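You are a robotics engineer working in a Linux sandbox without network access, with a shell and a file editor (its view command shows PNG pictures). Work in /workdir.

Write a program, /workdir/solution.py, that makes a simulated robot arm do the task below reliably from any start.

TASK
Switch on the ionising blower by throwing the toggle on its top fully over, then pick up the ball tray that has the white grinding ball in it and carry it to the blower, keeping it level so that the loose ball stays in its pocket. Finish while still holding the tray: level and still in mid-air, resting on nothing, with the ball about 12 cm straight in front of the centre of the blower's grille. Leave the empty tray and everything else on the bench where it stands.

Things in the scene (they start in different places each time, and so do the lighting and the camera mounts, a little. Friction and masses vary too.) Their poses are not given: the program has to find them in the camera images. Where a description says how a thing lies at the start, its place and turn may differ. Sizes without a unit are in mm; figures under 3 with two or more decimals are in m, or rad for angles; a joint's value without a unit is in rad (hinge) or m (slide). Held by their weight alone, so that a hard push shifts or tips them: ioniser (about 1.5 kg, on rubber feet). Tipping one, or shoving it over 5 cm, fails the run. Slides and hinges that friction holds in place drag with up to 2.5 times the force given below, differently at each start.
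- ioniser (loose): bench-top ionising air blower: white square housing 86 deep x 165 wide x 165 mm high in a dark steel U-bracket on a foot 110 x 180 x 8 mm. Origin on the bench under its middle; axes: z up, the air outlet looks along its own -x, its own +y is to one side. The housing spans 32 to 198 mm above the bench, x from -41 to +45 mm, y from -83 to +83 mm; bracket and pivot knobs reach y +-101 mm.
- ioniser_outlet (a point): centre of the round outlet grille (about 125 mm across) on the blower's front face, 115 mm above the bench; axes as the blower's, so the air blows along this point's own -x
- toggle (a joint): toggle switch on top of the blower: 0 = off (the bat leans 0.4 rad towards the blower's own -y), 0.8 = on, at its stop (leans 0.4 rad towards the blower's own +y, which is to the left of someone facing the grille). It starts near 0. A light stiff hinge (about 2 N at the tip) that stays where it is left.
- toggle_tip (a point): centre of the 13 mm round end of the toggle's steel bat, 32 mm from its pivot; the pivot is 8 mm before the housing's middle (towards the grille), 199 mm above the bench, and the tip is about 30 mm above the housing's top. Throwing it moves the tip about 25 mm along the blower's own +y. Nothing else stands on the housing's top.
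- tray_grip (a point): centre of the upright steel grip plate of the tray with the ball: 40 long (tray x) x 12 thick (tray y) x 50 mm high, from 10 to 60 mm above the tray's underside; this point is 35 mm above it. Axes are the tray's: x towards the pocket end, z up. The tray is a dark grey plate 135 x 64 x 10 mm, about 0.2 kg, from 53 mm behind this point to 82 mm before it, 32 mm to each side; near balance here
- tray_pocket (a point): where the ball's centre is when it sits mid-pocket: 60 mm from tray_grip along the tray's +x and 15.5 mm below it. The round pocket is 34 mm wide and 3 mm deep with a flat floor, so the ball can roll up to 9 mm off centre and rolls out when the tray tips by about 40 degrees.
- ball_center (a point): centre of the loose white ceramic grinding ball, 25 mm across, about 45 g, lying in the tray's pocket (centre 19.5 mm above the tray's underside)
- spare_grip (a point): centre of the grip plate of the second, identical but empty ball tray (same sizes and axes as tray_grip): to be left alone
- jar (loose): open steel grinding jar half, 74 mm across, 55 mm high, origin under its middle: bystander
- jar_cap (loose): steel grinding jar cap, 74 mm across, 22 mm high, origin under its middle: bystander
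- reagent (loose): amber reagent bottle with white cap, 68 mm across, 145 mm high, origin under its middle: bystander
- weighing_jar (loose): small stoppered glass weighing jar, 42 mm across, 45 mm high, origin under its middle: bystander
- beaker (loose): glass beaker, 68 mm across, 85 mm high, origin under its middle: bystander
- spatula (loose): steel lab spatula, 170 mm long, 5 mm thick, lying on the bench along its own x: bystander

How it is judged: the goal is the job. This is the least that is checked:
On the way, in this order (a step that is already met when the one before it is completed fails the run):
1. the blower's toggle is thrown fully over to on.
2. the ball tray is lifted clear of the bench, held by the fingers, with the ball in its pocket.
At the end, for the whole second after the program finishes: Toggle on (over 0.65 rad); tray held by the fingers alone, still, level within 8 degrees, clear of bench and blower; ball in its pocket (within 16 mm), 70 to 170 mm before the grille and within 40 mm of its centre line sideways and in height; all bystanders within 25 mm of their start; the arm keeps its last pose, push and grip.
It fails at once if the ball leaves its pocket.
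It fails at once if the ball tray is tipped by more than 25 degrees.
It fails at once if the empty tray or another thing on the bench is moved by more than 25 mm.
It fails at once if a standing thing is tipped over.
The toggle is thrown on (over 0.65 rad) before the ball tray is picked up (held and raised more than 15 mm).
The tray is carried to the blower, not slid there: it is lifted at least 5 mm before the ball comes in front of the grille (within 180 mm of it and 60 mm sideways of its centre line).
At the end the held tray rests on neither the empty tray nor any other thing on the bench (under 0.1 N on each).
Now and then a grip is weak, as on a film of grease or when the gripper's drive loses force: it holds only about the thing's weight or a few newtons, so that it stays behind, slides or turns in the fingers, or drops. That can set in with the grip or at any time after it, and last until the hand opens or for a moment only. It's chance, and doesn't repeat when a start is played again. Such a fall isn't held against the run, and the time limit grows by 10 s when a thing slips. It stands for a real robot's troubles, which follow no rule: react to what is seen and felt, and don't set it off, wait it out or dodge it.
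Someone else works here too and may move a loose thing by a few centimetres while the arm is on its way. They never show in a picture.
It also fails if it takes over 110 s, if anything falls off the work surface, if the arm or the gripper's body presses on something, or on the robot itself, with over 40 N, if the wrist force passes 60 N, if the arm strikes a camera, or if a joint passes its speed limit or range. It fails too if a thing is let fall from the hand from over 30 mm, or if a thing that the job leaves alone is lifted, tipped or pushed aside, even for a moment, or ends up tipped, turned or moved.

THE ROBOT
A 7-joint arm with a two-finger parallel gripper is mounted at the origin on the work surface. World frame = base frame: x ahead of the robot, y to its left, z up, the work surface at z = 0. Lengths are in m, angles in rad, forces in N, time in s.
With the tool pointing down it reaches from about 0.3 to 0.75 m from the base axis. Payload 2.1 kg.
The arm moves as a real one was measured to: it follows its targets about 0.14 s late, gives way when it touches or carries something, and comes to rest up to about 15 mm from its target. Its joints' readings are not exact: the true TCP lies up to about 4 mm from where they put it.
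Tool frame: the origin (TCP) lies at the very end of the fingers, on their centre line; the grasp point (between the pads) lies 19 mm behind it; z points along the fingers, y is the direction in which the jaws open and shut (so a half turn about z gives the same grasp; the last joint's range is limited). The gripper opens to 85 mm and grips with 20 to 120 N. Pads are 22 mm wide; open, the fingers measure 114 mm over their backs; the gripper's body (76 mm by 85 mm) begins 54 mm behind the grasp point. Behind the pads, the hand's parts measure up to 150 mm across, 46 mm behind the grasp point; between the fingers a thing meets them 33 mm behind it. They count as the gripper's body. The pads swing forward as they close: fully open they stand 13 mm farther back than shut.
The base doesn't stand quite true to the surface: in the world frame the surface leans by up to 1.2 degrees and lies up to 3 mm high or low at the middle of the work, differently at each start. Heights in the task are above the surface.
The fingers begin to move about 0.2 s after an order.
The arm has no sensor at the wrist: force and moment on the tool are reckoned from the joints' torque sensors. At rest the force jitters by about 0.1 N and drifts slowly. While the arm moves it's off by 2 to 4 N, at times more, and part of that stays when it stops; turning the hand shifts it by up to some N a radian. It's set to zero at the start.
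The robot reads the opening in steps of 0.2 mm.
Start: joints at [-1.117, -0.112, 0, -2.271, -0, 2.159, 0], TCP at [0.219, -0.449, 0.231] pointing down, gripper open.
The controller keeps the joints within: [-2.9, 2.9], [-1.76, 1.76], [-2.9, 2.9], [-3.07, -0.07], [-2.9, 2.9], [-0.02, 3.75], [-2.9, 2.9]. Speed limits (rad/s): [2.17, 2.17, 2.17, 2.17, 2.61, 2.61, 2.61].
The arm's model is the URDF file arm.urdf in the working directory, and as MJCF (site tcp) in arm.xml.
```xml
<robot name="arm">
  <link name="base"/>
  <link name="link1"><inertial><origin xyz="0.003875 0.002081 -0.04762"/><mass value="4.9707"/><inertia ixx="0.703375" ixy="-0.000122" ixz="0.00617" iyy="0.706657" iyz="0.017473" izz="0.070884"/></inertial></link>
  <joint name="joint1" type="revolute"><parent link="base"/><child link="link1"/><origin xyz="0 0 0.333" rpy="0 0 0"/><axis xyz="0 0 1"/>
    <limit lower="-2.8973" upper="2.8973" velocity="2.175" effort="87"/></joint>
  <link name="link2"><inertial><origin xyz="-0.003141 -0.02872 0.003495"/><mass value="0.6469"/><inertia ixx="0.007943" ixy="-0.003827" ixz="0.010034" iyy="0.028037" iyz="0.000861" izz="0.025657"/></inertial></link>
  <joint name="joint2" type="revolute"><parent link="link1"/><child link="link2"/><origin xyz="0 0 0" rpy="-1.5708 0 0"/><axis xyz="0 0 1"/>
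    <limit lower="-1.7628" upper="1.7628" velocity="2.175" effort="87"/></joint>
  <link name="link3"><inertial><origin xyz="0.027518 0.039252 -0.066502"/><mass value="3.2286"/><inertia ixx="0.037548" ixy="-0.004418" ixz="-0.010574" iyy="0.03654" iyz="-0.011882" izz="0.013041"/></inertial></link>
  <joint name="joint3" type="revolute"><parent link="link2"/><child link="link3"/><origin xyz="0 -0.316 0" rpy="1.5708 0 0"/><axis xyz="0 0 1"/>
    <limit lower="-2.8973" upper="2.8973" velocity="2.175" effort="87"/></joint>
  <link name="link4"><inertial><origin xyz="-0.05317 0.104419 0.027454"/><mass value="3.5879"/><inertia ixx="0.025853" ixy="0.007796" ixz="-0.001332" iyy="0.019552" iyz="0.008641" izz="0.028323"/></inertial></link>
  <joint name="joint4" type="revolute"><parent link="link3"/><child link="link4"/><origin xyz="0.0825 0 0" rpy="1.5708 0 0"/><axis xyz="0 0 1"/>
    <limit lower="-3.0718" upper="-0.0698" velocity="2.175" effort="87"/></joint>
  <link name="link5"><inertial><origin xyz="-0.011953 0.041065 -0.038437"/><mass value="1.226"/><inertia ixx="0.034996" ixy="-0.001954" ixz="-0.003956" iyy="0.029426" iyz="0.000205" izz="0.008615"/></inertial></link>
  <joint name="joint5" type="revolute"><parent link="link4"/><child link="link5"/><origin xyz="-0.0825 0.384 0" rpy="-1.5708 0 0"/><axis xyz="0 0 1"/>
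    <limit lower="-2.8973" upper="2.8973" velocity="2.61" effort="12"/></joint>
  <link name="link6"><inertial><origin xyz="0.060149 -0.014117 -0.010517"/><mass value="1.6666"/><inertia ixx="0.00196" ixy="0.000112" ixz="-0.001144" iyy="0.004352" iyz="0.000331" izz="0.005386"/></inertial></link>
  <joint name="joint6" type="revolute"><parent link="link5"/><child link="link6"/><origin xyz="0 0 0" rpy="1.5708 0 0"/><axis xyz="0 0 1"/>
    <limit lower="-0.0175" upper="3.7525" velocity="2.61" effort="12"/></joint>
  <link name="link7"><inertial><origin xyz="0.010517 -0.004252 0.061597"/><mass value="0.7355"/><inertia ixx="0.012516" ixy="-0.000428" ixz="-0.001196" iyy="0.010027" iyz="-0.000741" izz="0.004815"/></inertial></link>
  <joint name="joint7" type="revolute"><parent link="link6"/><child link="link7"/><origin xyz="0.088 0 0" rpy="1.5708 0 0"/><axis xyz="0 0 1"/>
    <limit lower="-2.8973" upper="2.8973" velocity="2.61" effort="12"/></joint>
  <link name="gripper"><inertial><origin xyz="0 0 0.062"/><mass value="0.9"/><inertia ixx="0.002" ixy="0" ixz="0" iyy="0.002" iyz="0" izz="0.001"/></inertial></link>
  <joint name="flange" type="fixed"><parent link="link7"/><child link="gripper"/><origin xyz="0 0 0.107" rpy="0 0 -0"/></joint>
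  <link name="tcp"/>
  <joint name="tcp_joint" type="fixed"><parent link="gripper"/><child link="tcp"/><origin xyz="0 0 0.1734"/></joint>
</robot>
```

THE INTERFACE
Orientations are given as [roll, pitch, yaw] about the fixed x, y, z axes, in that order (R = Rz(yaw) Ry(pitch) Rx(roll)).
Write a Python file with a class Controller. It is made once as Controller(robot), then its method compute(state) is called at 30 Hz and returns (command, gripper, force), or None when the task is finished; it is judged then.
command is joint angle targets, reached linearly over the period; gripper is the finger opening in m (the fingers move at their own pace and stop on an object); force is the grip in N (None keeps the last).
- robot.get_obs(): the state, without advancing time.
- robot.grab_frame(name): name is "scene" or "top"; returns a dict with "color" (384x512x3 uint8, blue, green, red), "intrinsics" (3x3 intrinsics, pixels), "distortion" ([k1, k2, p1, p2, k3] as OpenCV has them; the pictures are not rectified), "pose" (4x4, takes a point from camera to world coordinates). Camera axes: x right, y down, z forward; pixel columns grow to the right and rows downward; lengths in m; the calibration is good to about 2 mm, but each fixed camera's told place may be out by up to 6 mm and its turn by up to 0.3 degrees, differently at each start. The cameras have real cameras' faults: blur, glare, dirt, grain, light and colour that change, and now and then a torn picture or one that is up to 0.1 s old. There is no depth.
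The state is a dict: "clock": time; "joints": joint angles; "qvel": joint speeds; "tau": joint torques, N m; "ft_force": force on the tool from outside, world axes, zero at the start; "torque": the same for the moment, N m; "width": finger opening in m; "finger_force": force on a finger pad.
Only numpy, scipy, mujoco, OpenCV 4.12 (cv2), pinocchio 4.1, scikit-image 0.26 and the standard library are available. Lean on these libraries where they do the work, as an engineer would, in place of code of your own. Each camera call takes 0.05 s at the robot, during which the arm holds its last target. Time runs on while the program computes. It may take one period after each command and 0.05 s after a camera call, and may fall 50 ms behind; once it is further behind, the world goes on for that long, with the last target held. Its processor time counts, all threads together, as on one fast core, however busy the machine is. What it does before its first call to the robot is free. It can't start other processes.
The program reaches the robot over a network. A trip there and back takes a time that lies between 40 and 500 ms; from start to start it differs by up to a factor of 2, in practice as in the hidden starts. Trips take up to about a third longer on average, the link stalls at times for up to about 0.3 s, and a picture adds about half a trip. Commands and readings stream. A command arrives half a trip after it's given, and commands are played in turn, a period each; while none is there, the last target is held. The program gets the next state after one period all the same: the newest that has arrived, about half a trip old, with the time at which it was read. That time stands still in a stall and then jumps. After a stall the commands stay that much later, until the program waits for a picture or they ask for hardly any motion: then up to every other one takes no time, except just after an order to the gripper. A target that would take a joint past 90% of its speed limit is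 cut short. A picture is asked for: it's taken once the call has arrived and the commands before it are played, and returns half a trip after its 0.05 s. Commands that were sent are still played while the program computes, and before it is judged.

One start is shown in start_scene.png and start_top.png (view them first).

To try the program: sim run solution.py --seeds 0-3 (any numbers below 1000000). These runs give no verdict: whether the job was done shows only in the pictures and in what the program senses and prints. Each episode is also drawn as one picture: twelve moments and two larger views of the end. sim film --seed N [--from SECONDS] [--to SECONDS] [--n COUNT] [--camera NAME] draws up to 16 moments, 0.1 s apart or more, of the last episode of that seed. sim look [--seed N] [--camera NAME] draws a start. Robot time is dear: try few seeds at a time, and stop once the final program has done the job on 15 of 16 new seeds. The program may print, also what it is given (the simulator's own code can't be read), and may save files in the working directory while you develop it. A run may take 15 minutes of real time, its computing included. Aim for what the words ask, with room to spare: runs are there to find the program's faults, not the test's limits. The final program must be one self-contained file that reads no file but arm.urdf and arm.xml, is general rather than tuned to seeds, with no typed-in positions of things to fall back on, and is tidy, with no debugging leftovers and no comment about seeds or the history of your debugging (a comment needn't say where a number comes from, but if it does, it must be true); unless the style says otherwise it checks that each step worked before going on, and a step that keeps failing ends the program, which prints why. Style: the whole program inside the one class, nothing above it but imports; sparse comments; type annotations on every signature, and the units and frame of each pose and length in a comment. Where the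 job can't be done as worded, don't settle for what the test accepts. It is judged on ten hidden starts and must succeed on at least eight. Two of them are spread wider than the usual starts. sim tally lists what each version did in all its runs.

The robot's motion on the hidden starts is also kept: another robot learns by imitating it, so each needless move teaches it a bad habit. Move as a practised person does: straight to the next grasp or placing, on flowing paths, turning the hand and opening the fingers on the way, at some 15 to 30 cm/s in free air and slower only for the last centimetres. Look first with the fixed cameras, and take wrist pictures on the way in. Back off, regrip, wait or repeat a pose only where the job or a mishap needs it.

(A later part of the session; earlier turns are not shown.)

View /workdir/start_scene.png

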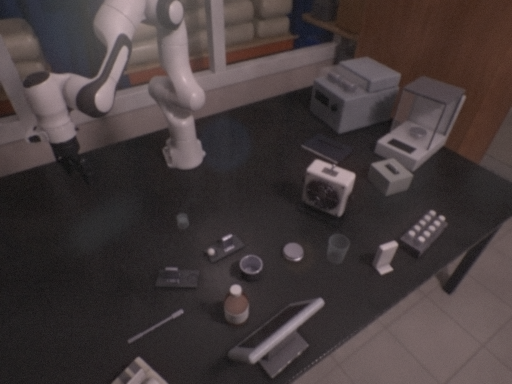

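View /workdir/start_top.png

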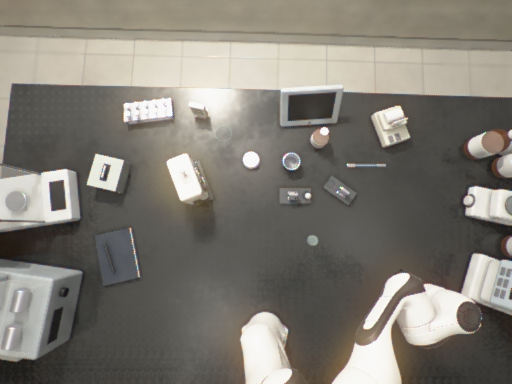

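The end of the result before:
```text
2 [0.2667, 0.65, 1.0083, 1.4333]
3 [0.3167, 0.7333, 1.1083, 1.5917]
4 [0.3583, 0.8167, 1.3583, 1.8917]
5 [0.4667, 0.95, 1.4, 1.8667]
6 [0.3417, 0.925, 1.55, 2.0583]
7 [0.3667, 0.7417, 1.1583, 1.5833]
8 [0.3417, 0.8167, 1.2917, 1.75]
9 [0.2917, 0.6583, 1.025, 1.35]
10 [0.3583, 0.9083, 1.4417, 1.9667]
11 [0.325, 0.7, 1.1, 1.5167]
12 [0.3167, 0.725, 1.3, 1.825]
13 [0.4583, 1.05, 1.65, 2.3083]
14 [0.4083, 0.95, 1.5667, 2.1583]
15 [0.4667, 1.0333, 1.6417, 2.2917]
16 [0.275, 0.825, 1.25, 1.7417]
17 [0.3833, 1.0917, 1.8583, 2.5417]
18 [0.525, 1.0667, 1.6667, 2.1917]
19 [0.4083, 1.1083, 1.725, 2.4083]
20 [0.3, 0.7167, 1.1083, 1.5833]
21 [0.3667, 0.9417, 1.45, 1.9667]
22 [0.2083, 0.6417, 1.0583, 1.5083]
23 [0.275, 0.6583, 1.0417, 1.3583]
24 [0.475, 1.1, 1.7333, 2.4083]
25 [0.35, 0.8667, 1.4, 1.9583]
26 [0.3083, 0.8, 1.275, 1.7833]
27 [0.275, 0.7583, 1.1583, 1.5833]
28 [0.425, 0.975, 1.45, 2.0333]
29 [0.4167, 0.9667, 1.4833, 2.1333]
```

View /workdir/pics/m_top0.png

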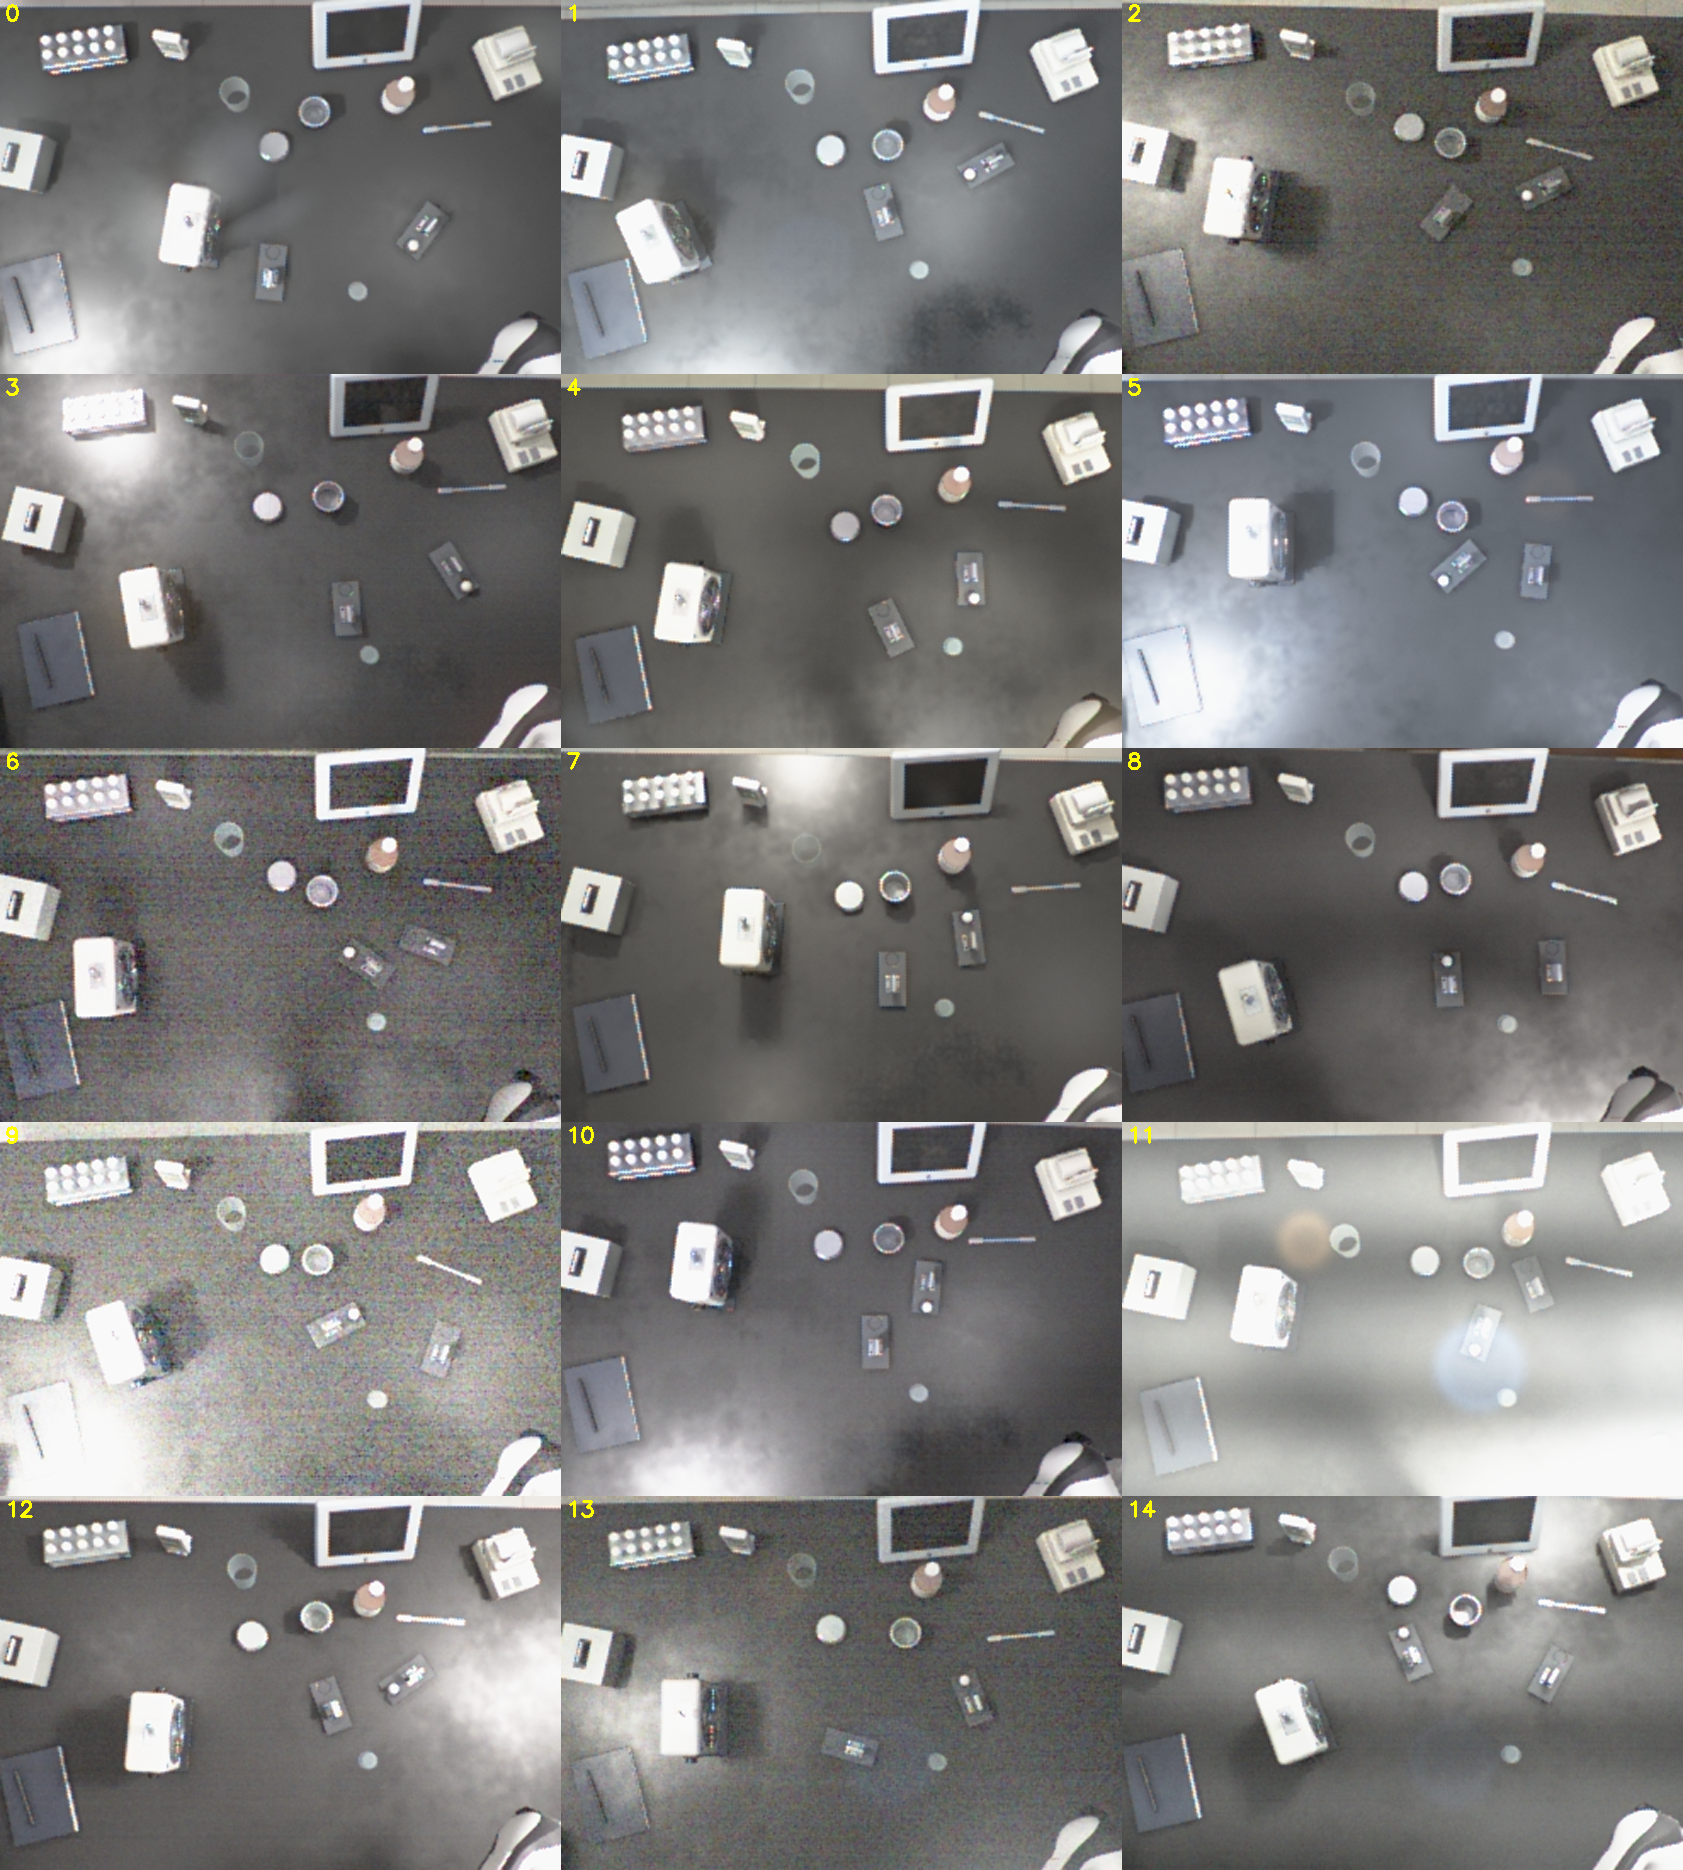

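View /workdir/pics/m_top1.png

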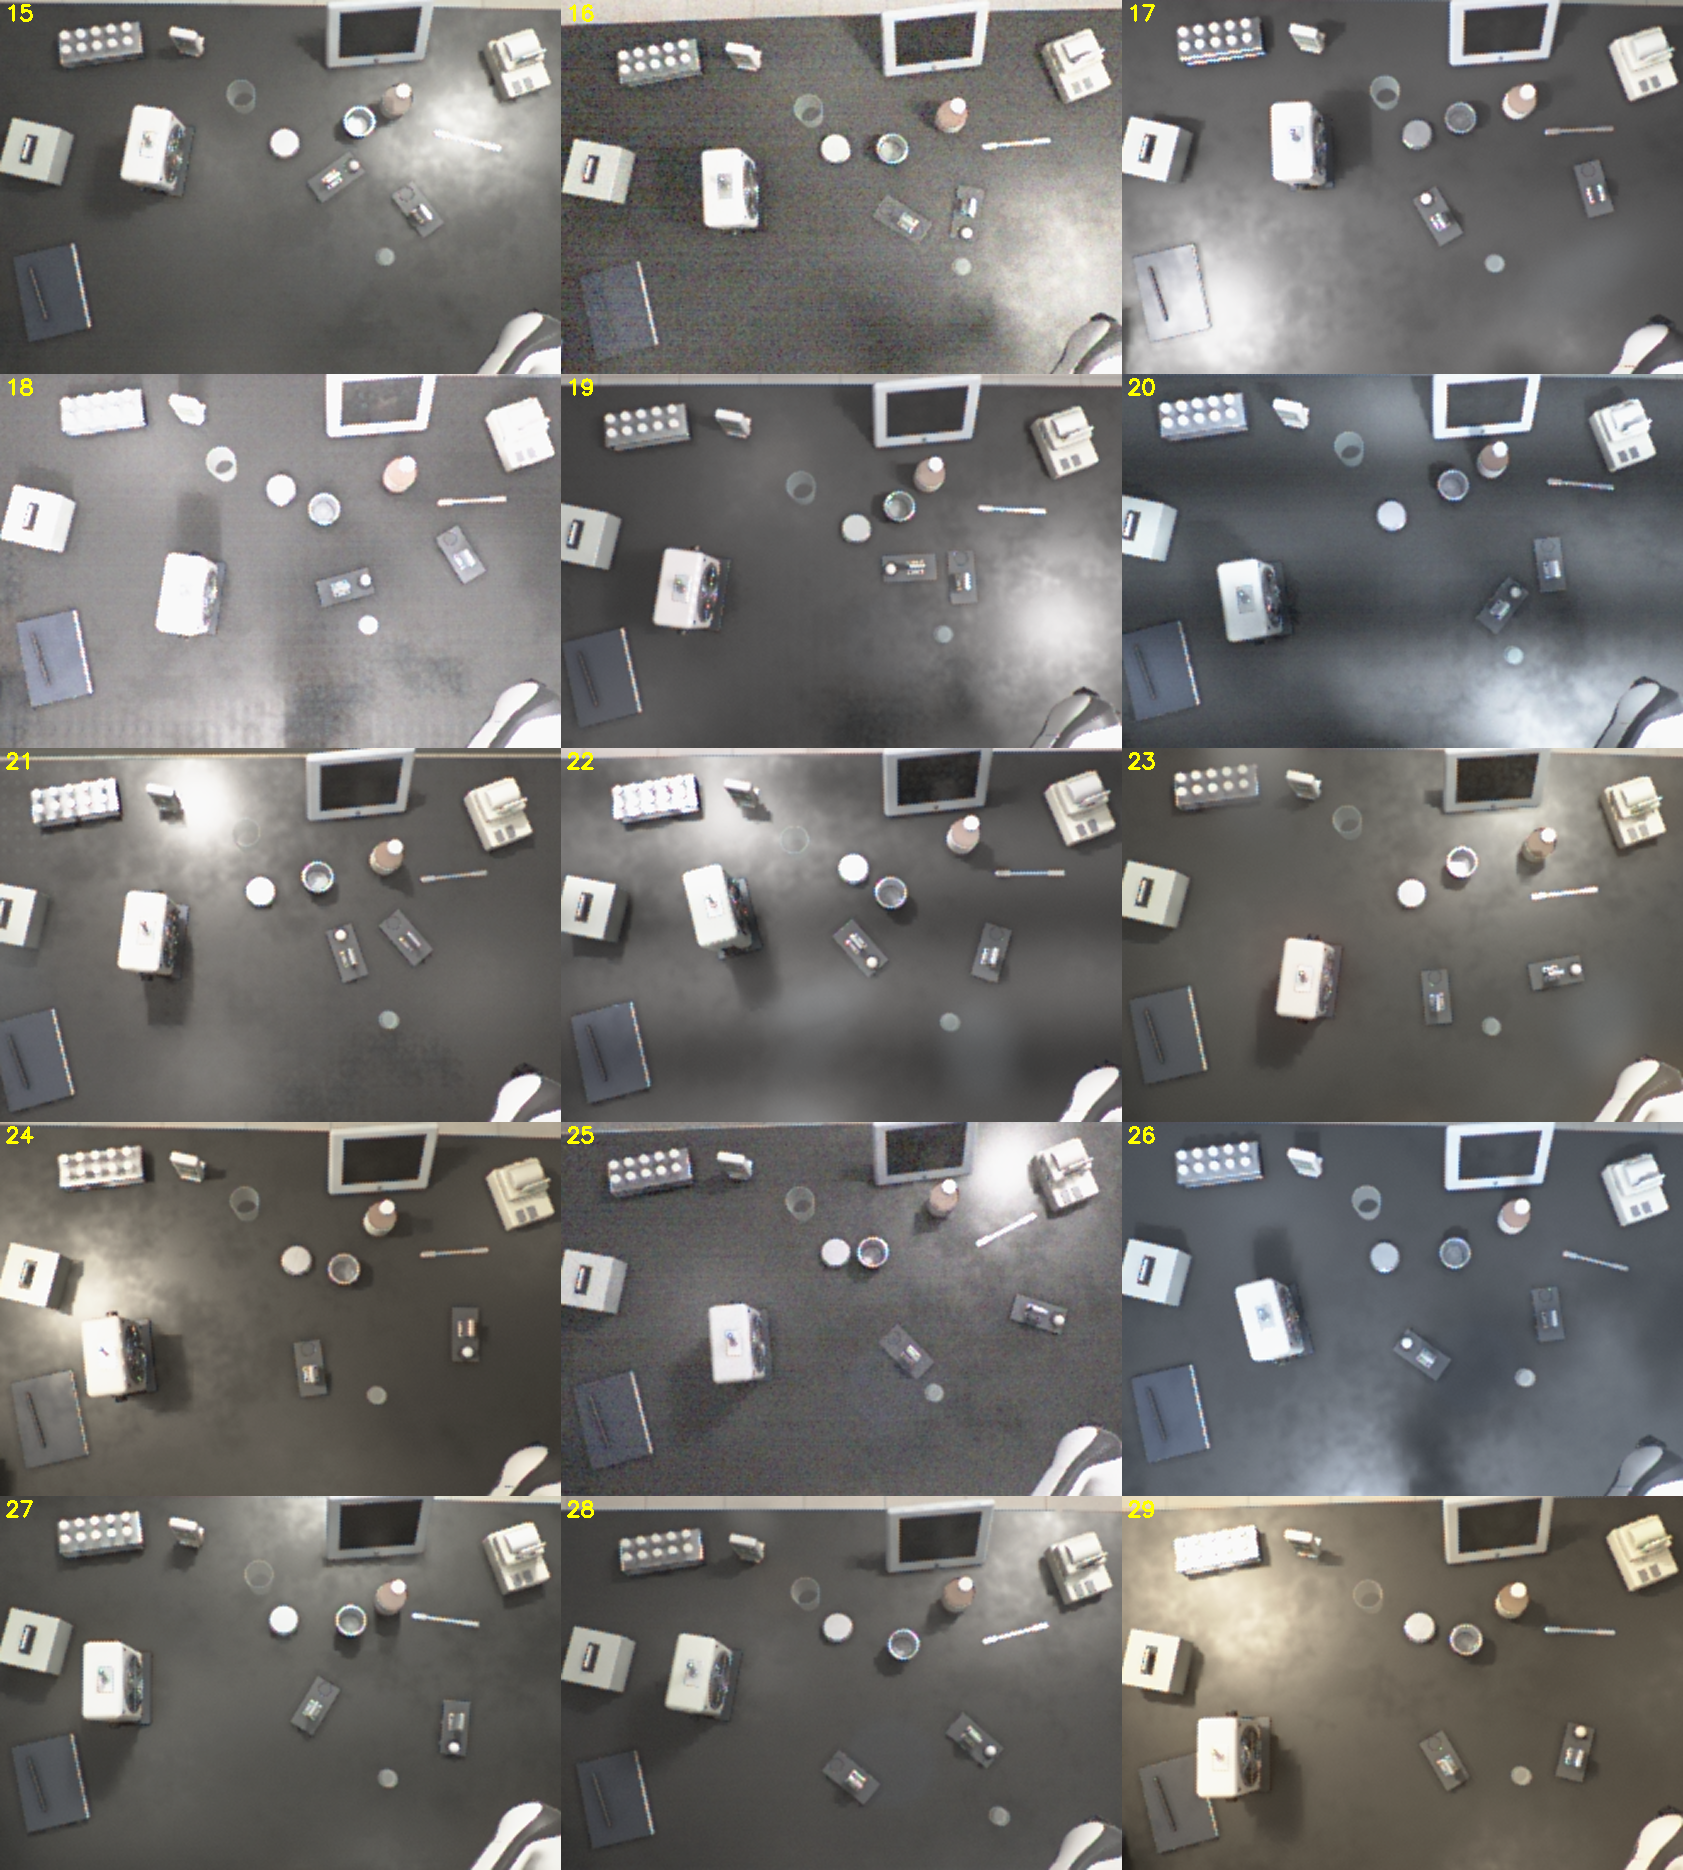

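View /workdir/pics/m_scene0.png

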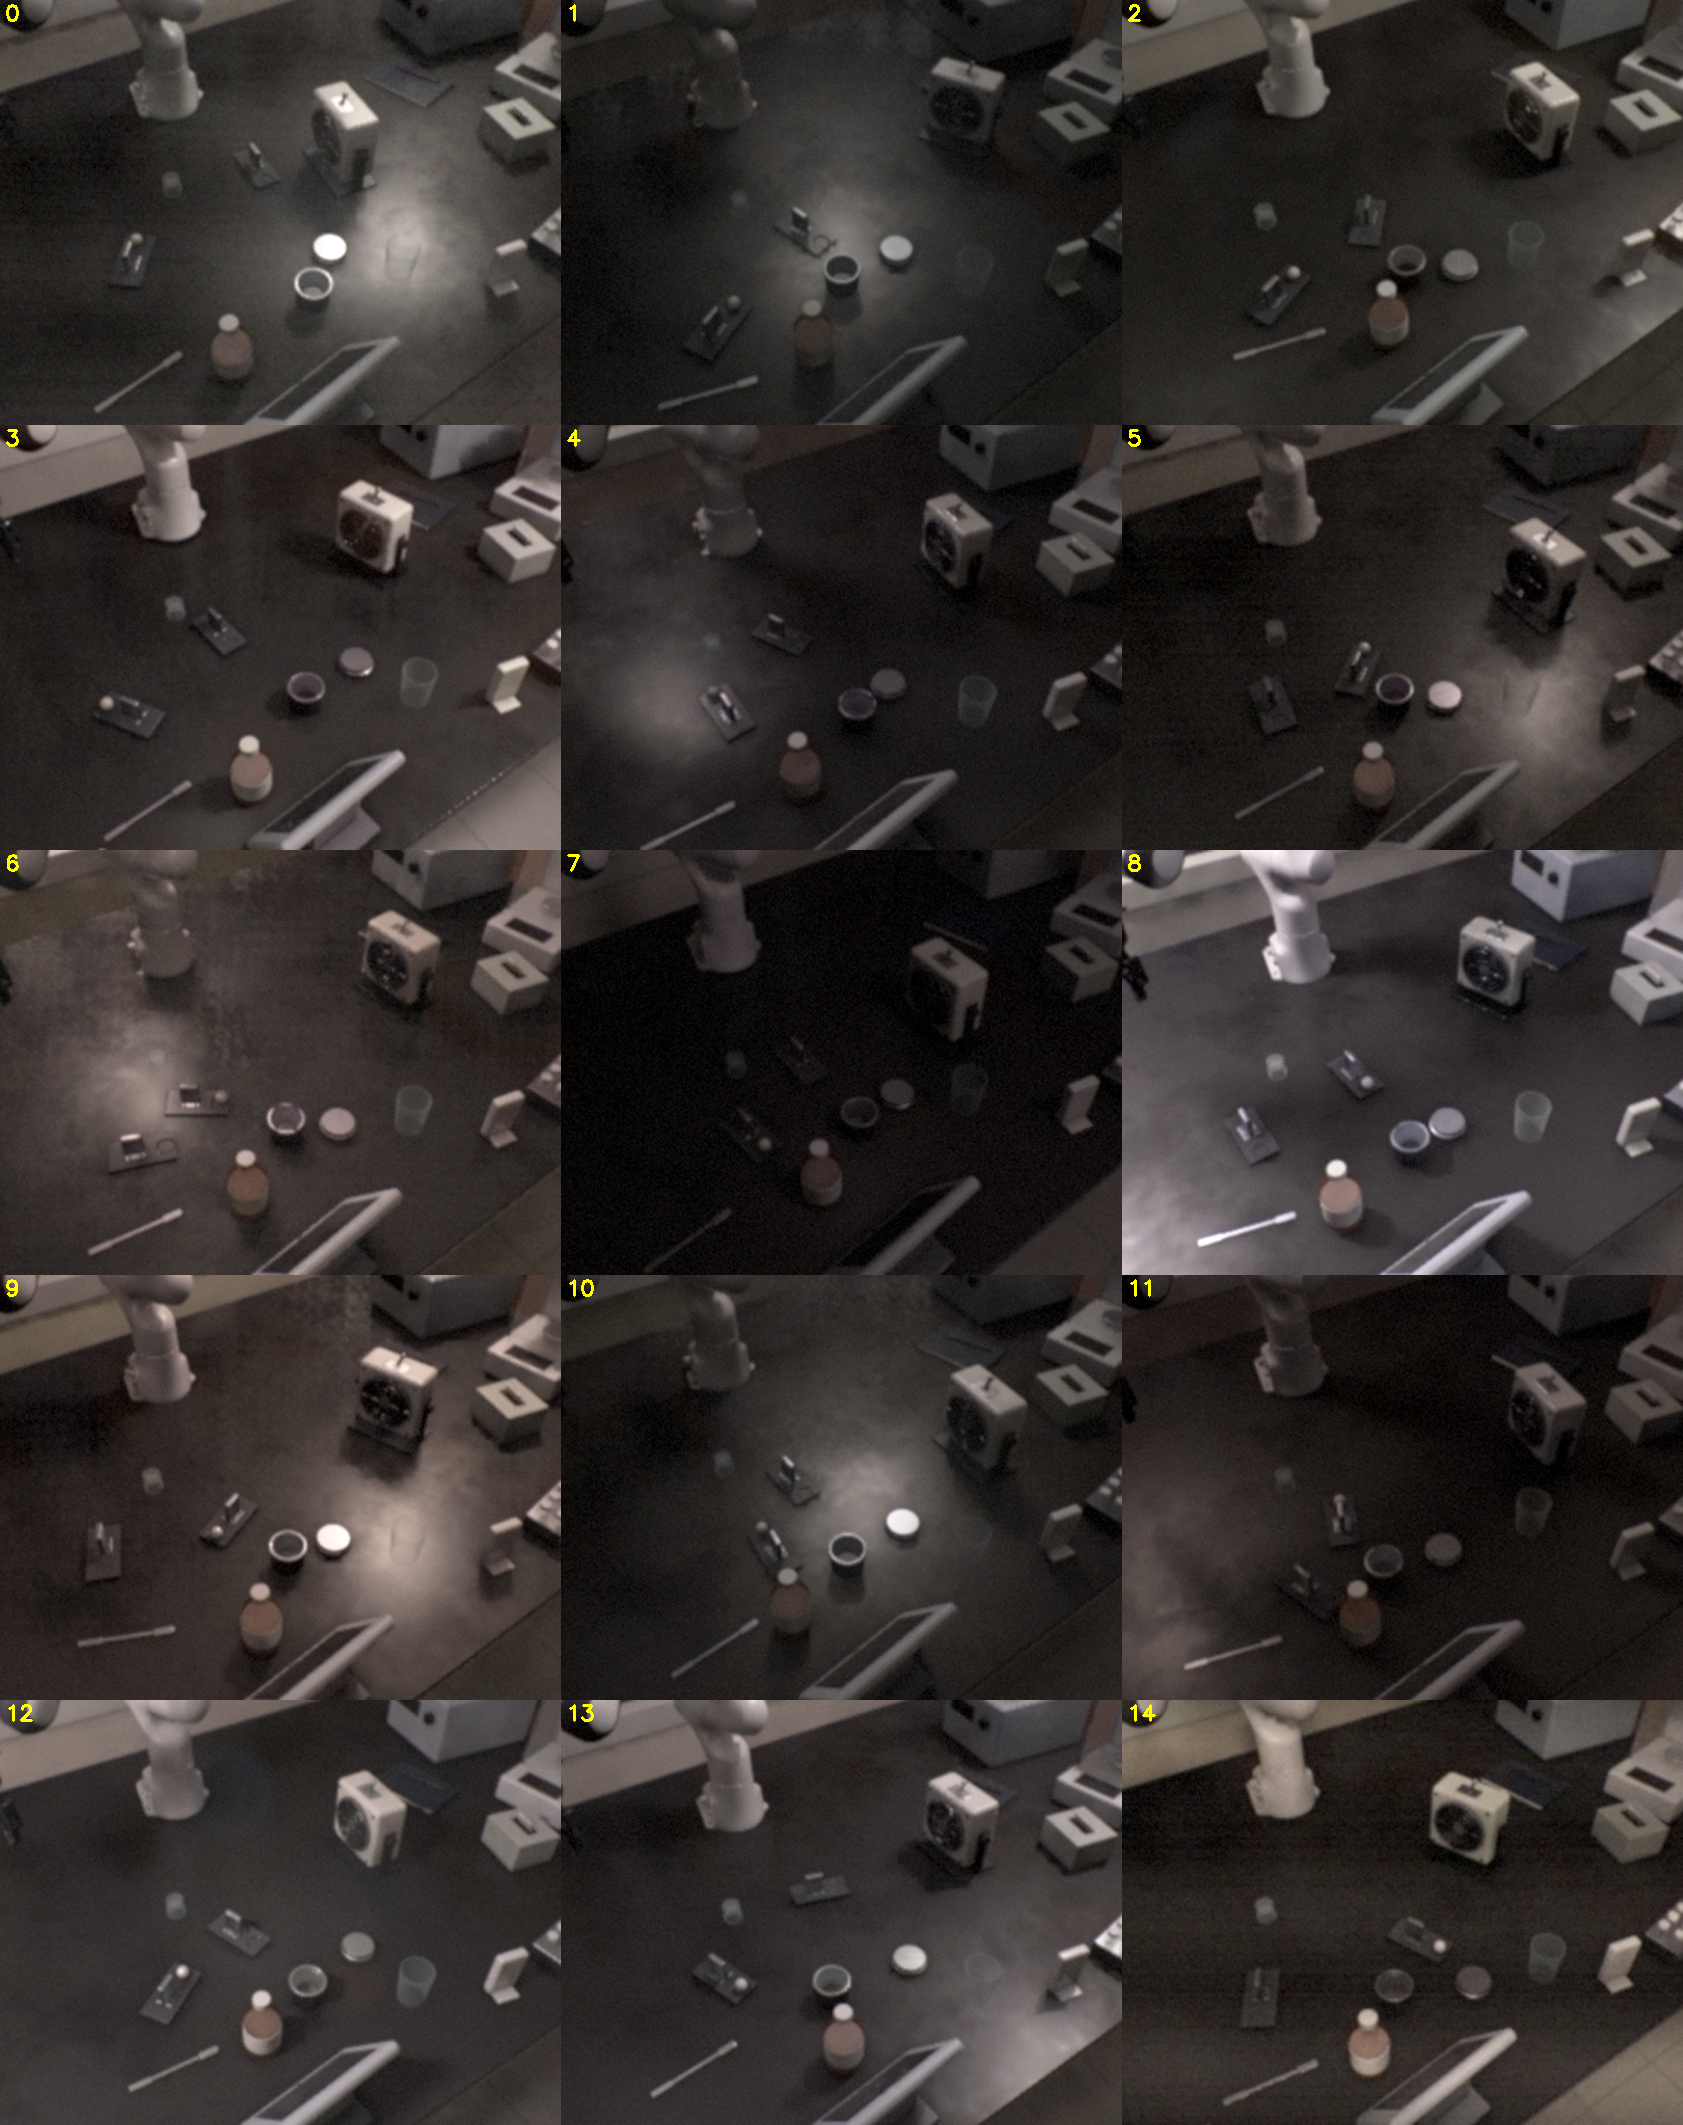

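```bash
cd /workdir; cat > dev/p0.py <<'E'
import pickle,cv2,numpy as np,time
from scipy import optimize
def load(n):
    d=pickle.load(open(f'/workdir/data/s{n}.pkl','rb'))
    return {nm:[f for f in d['frames'] if f['name']==nm] for nm in('top','scene')}
def proj(f,P):
    c=(P-f['pose'][:3,3])@f['pose'][:3,:3]
    x,y=c[...,0]/c[...,2],c[...,1]/c[...,2]
    k1,k2,p1,p2,k3=f['distortion']; r=x*x+y*y; g=1+r*(k1+r*(k2+r*k3))
    K=f['intrinsics']
    return np.stack([K[0,0]*(x*g+2*p1*x*y+p2*(r+2*x*x))+K[0,2],K[1,1]*(y*g+p1*(r+2*y*y)+2*p2*x*y)+K[1,2]],-1).astype(np.float32)
def ortho(f,z,res=0.004,x=(0.2,0.85),y=(-0.55,0.6),im=None):
    X,Y=np.meshgrid(np.arange(*x,res),np.arange(*y,res))
    uv=proj(f,np.stack([X,Y,0*X+z],-1))
    return cv2.remap(f['color'] if im is None else im,uv,None,cv2.INTER_CUBIC),X,Y
if __name__=='__main__':
  rows=[]
  for n in (3,8,12,14,18,11):
    F=load(n)
    g=cv2.cvtColor(F['top'][0]['color'],6).astype(np.float32)
    o,X,Y=ortho(F['top'][0],0.198,im=g)
    best=(-1e9,)
    for a in np.radians(np.arange(0,180,6)):
        u,v=np.meshgrid(np.arange(-28,29)*.004,np.arange(-28,29)*.004)
        p,q=u*np.cos(a)+v*np.sin(a),-u*np.sin(a)+v*np.cos(a)
        d=np.maximum(abs(p)-.043,abs(q)-.083)
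        k=(d<0)/(d<0).sum()-((d>0)&(d<.012))/((d>0)&(d<.012)).sum()
        r=cv2.filter2D(o,-1,k.astype(np.float32)); i=np.unravel_index(r.argmax(),r.shape)
        if r[i]>best[0]: best=(r[i],X[i],Y[i],a)
    print(n,best)
    row=[]
    for nm in ('top','scene'):
        f=F[nm][0]; c=proj(f,np.array([best[1],best[2],0.12]))
        im=np.mean([x['color'] for x in F[nm]],0).astype(np.float32)
        im=cv2.getRectSubPix(im,(80,80),tuple(map(float,c))); im=im/im.max()
        row.append(cv2.resize((255*im**(0.7 if nm=='scene' else 1)).astype(np.uint8),None,fx=6,fy=6,interpolation=cv2.INTER_CUBIC))
    rows.append(np.hstack(row))
  cv2.imwrite('pics/z.png',np.vstack([np.hstack(rows[i:i+2]) for i in (0,2,4)]))
E
python dev/p0.py; sim look --seed 8 --camera foo
```

View /workdir/pics/z.png

```text
3 (np.float32(120.45343), np.float64(0.4120000000000002), np.float64(0.34600000000000075), np.float64(1.7802358370342162))
8 (np.float32(117.980995), np.float64(0.3920000000000002), np.float64(0.34600000000000075), np.float64(1.8849555921538759))
12 (np.float32(118.24593), np.float64(0.4320000000000002), np.float64(0.3140000000000007), np.float64(1.4660765716752369))
14 (np.float32(112.84322), np.float64(0.4280000000000002), np.float64(0.2820000000000007), np.float64(1.9896753472735358))
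18 (np.float32(76.08557), np.float64(0.4400000000000002), np.float64(0.2660000000000007), np.float64(1.4660765716752369))
11 (np.float32(64.88983), np.float64(0.5440000000000003), np.float64(0.3700000000000008), np.float64(1.361356816555577))
refused: cameras: scene, top
```

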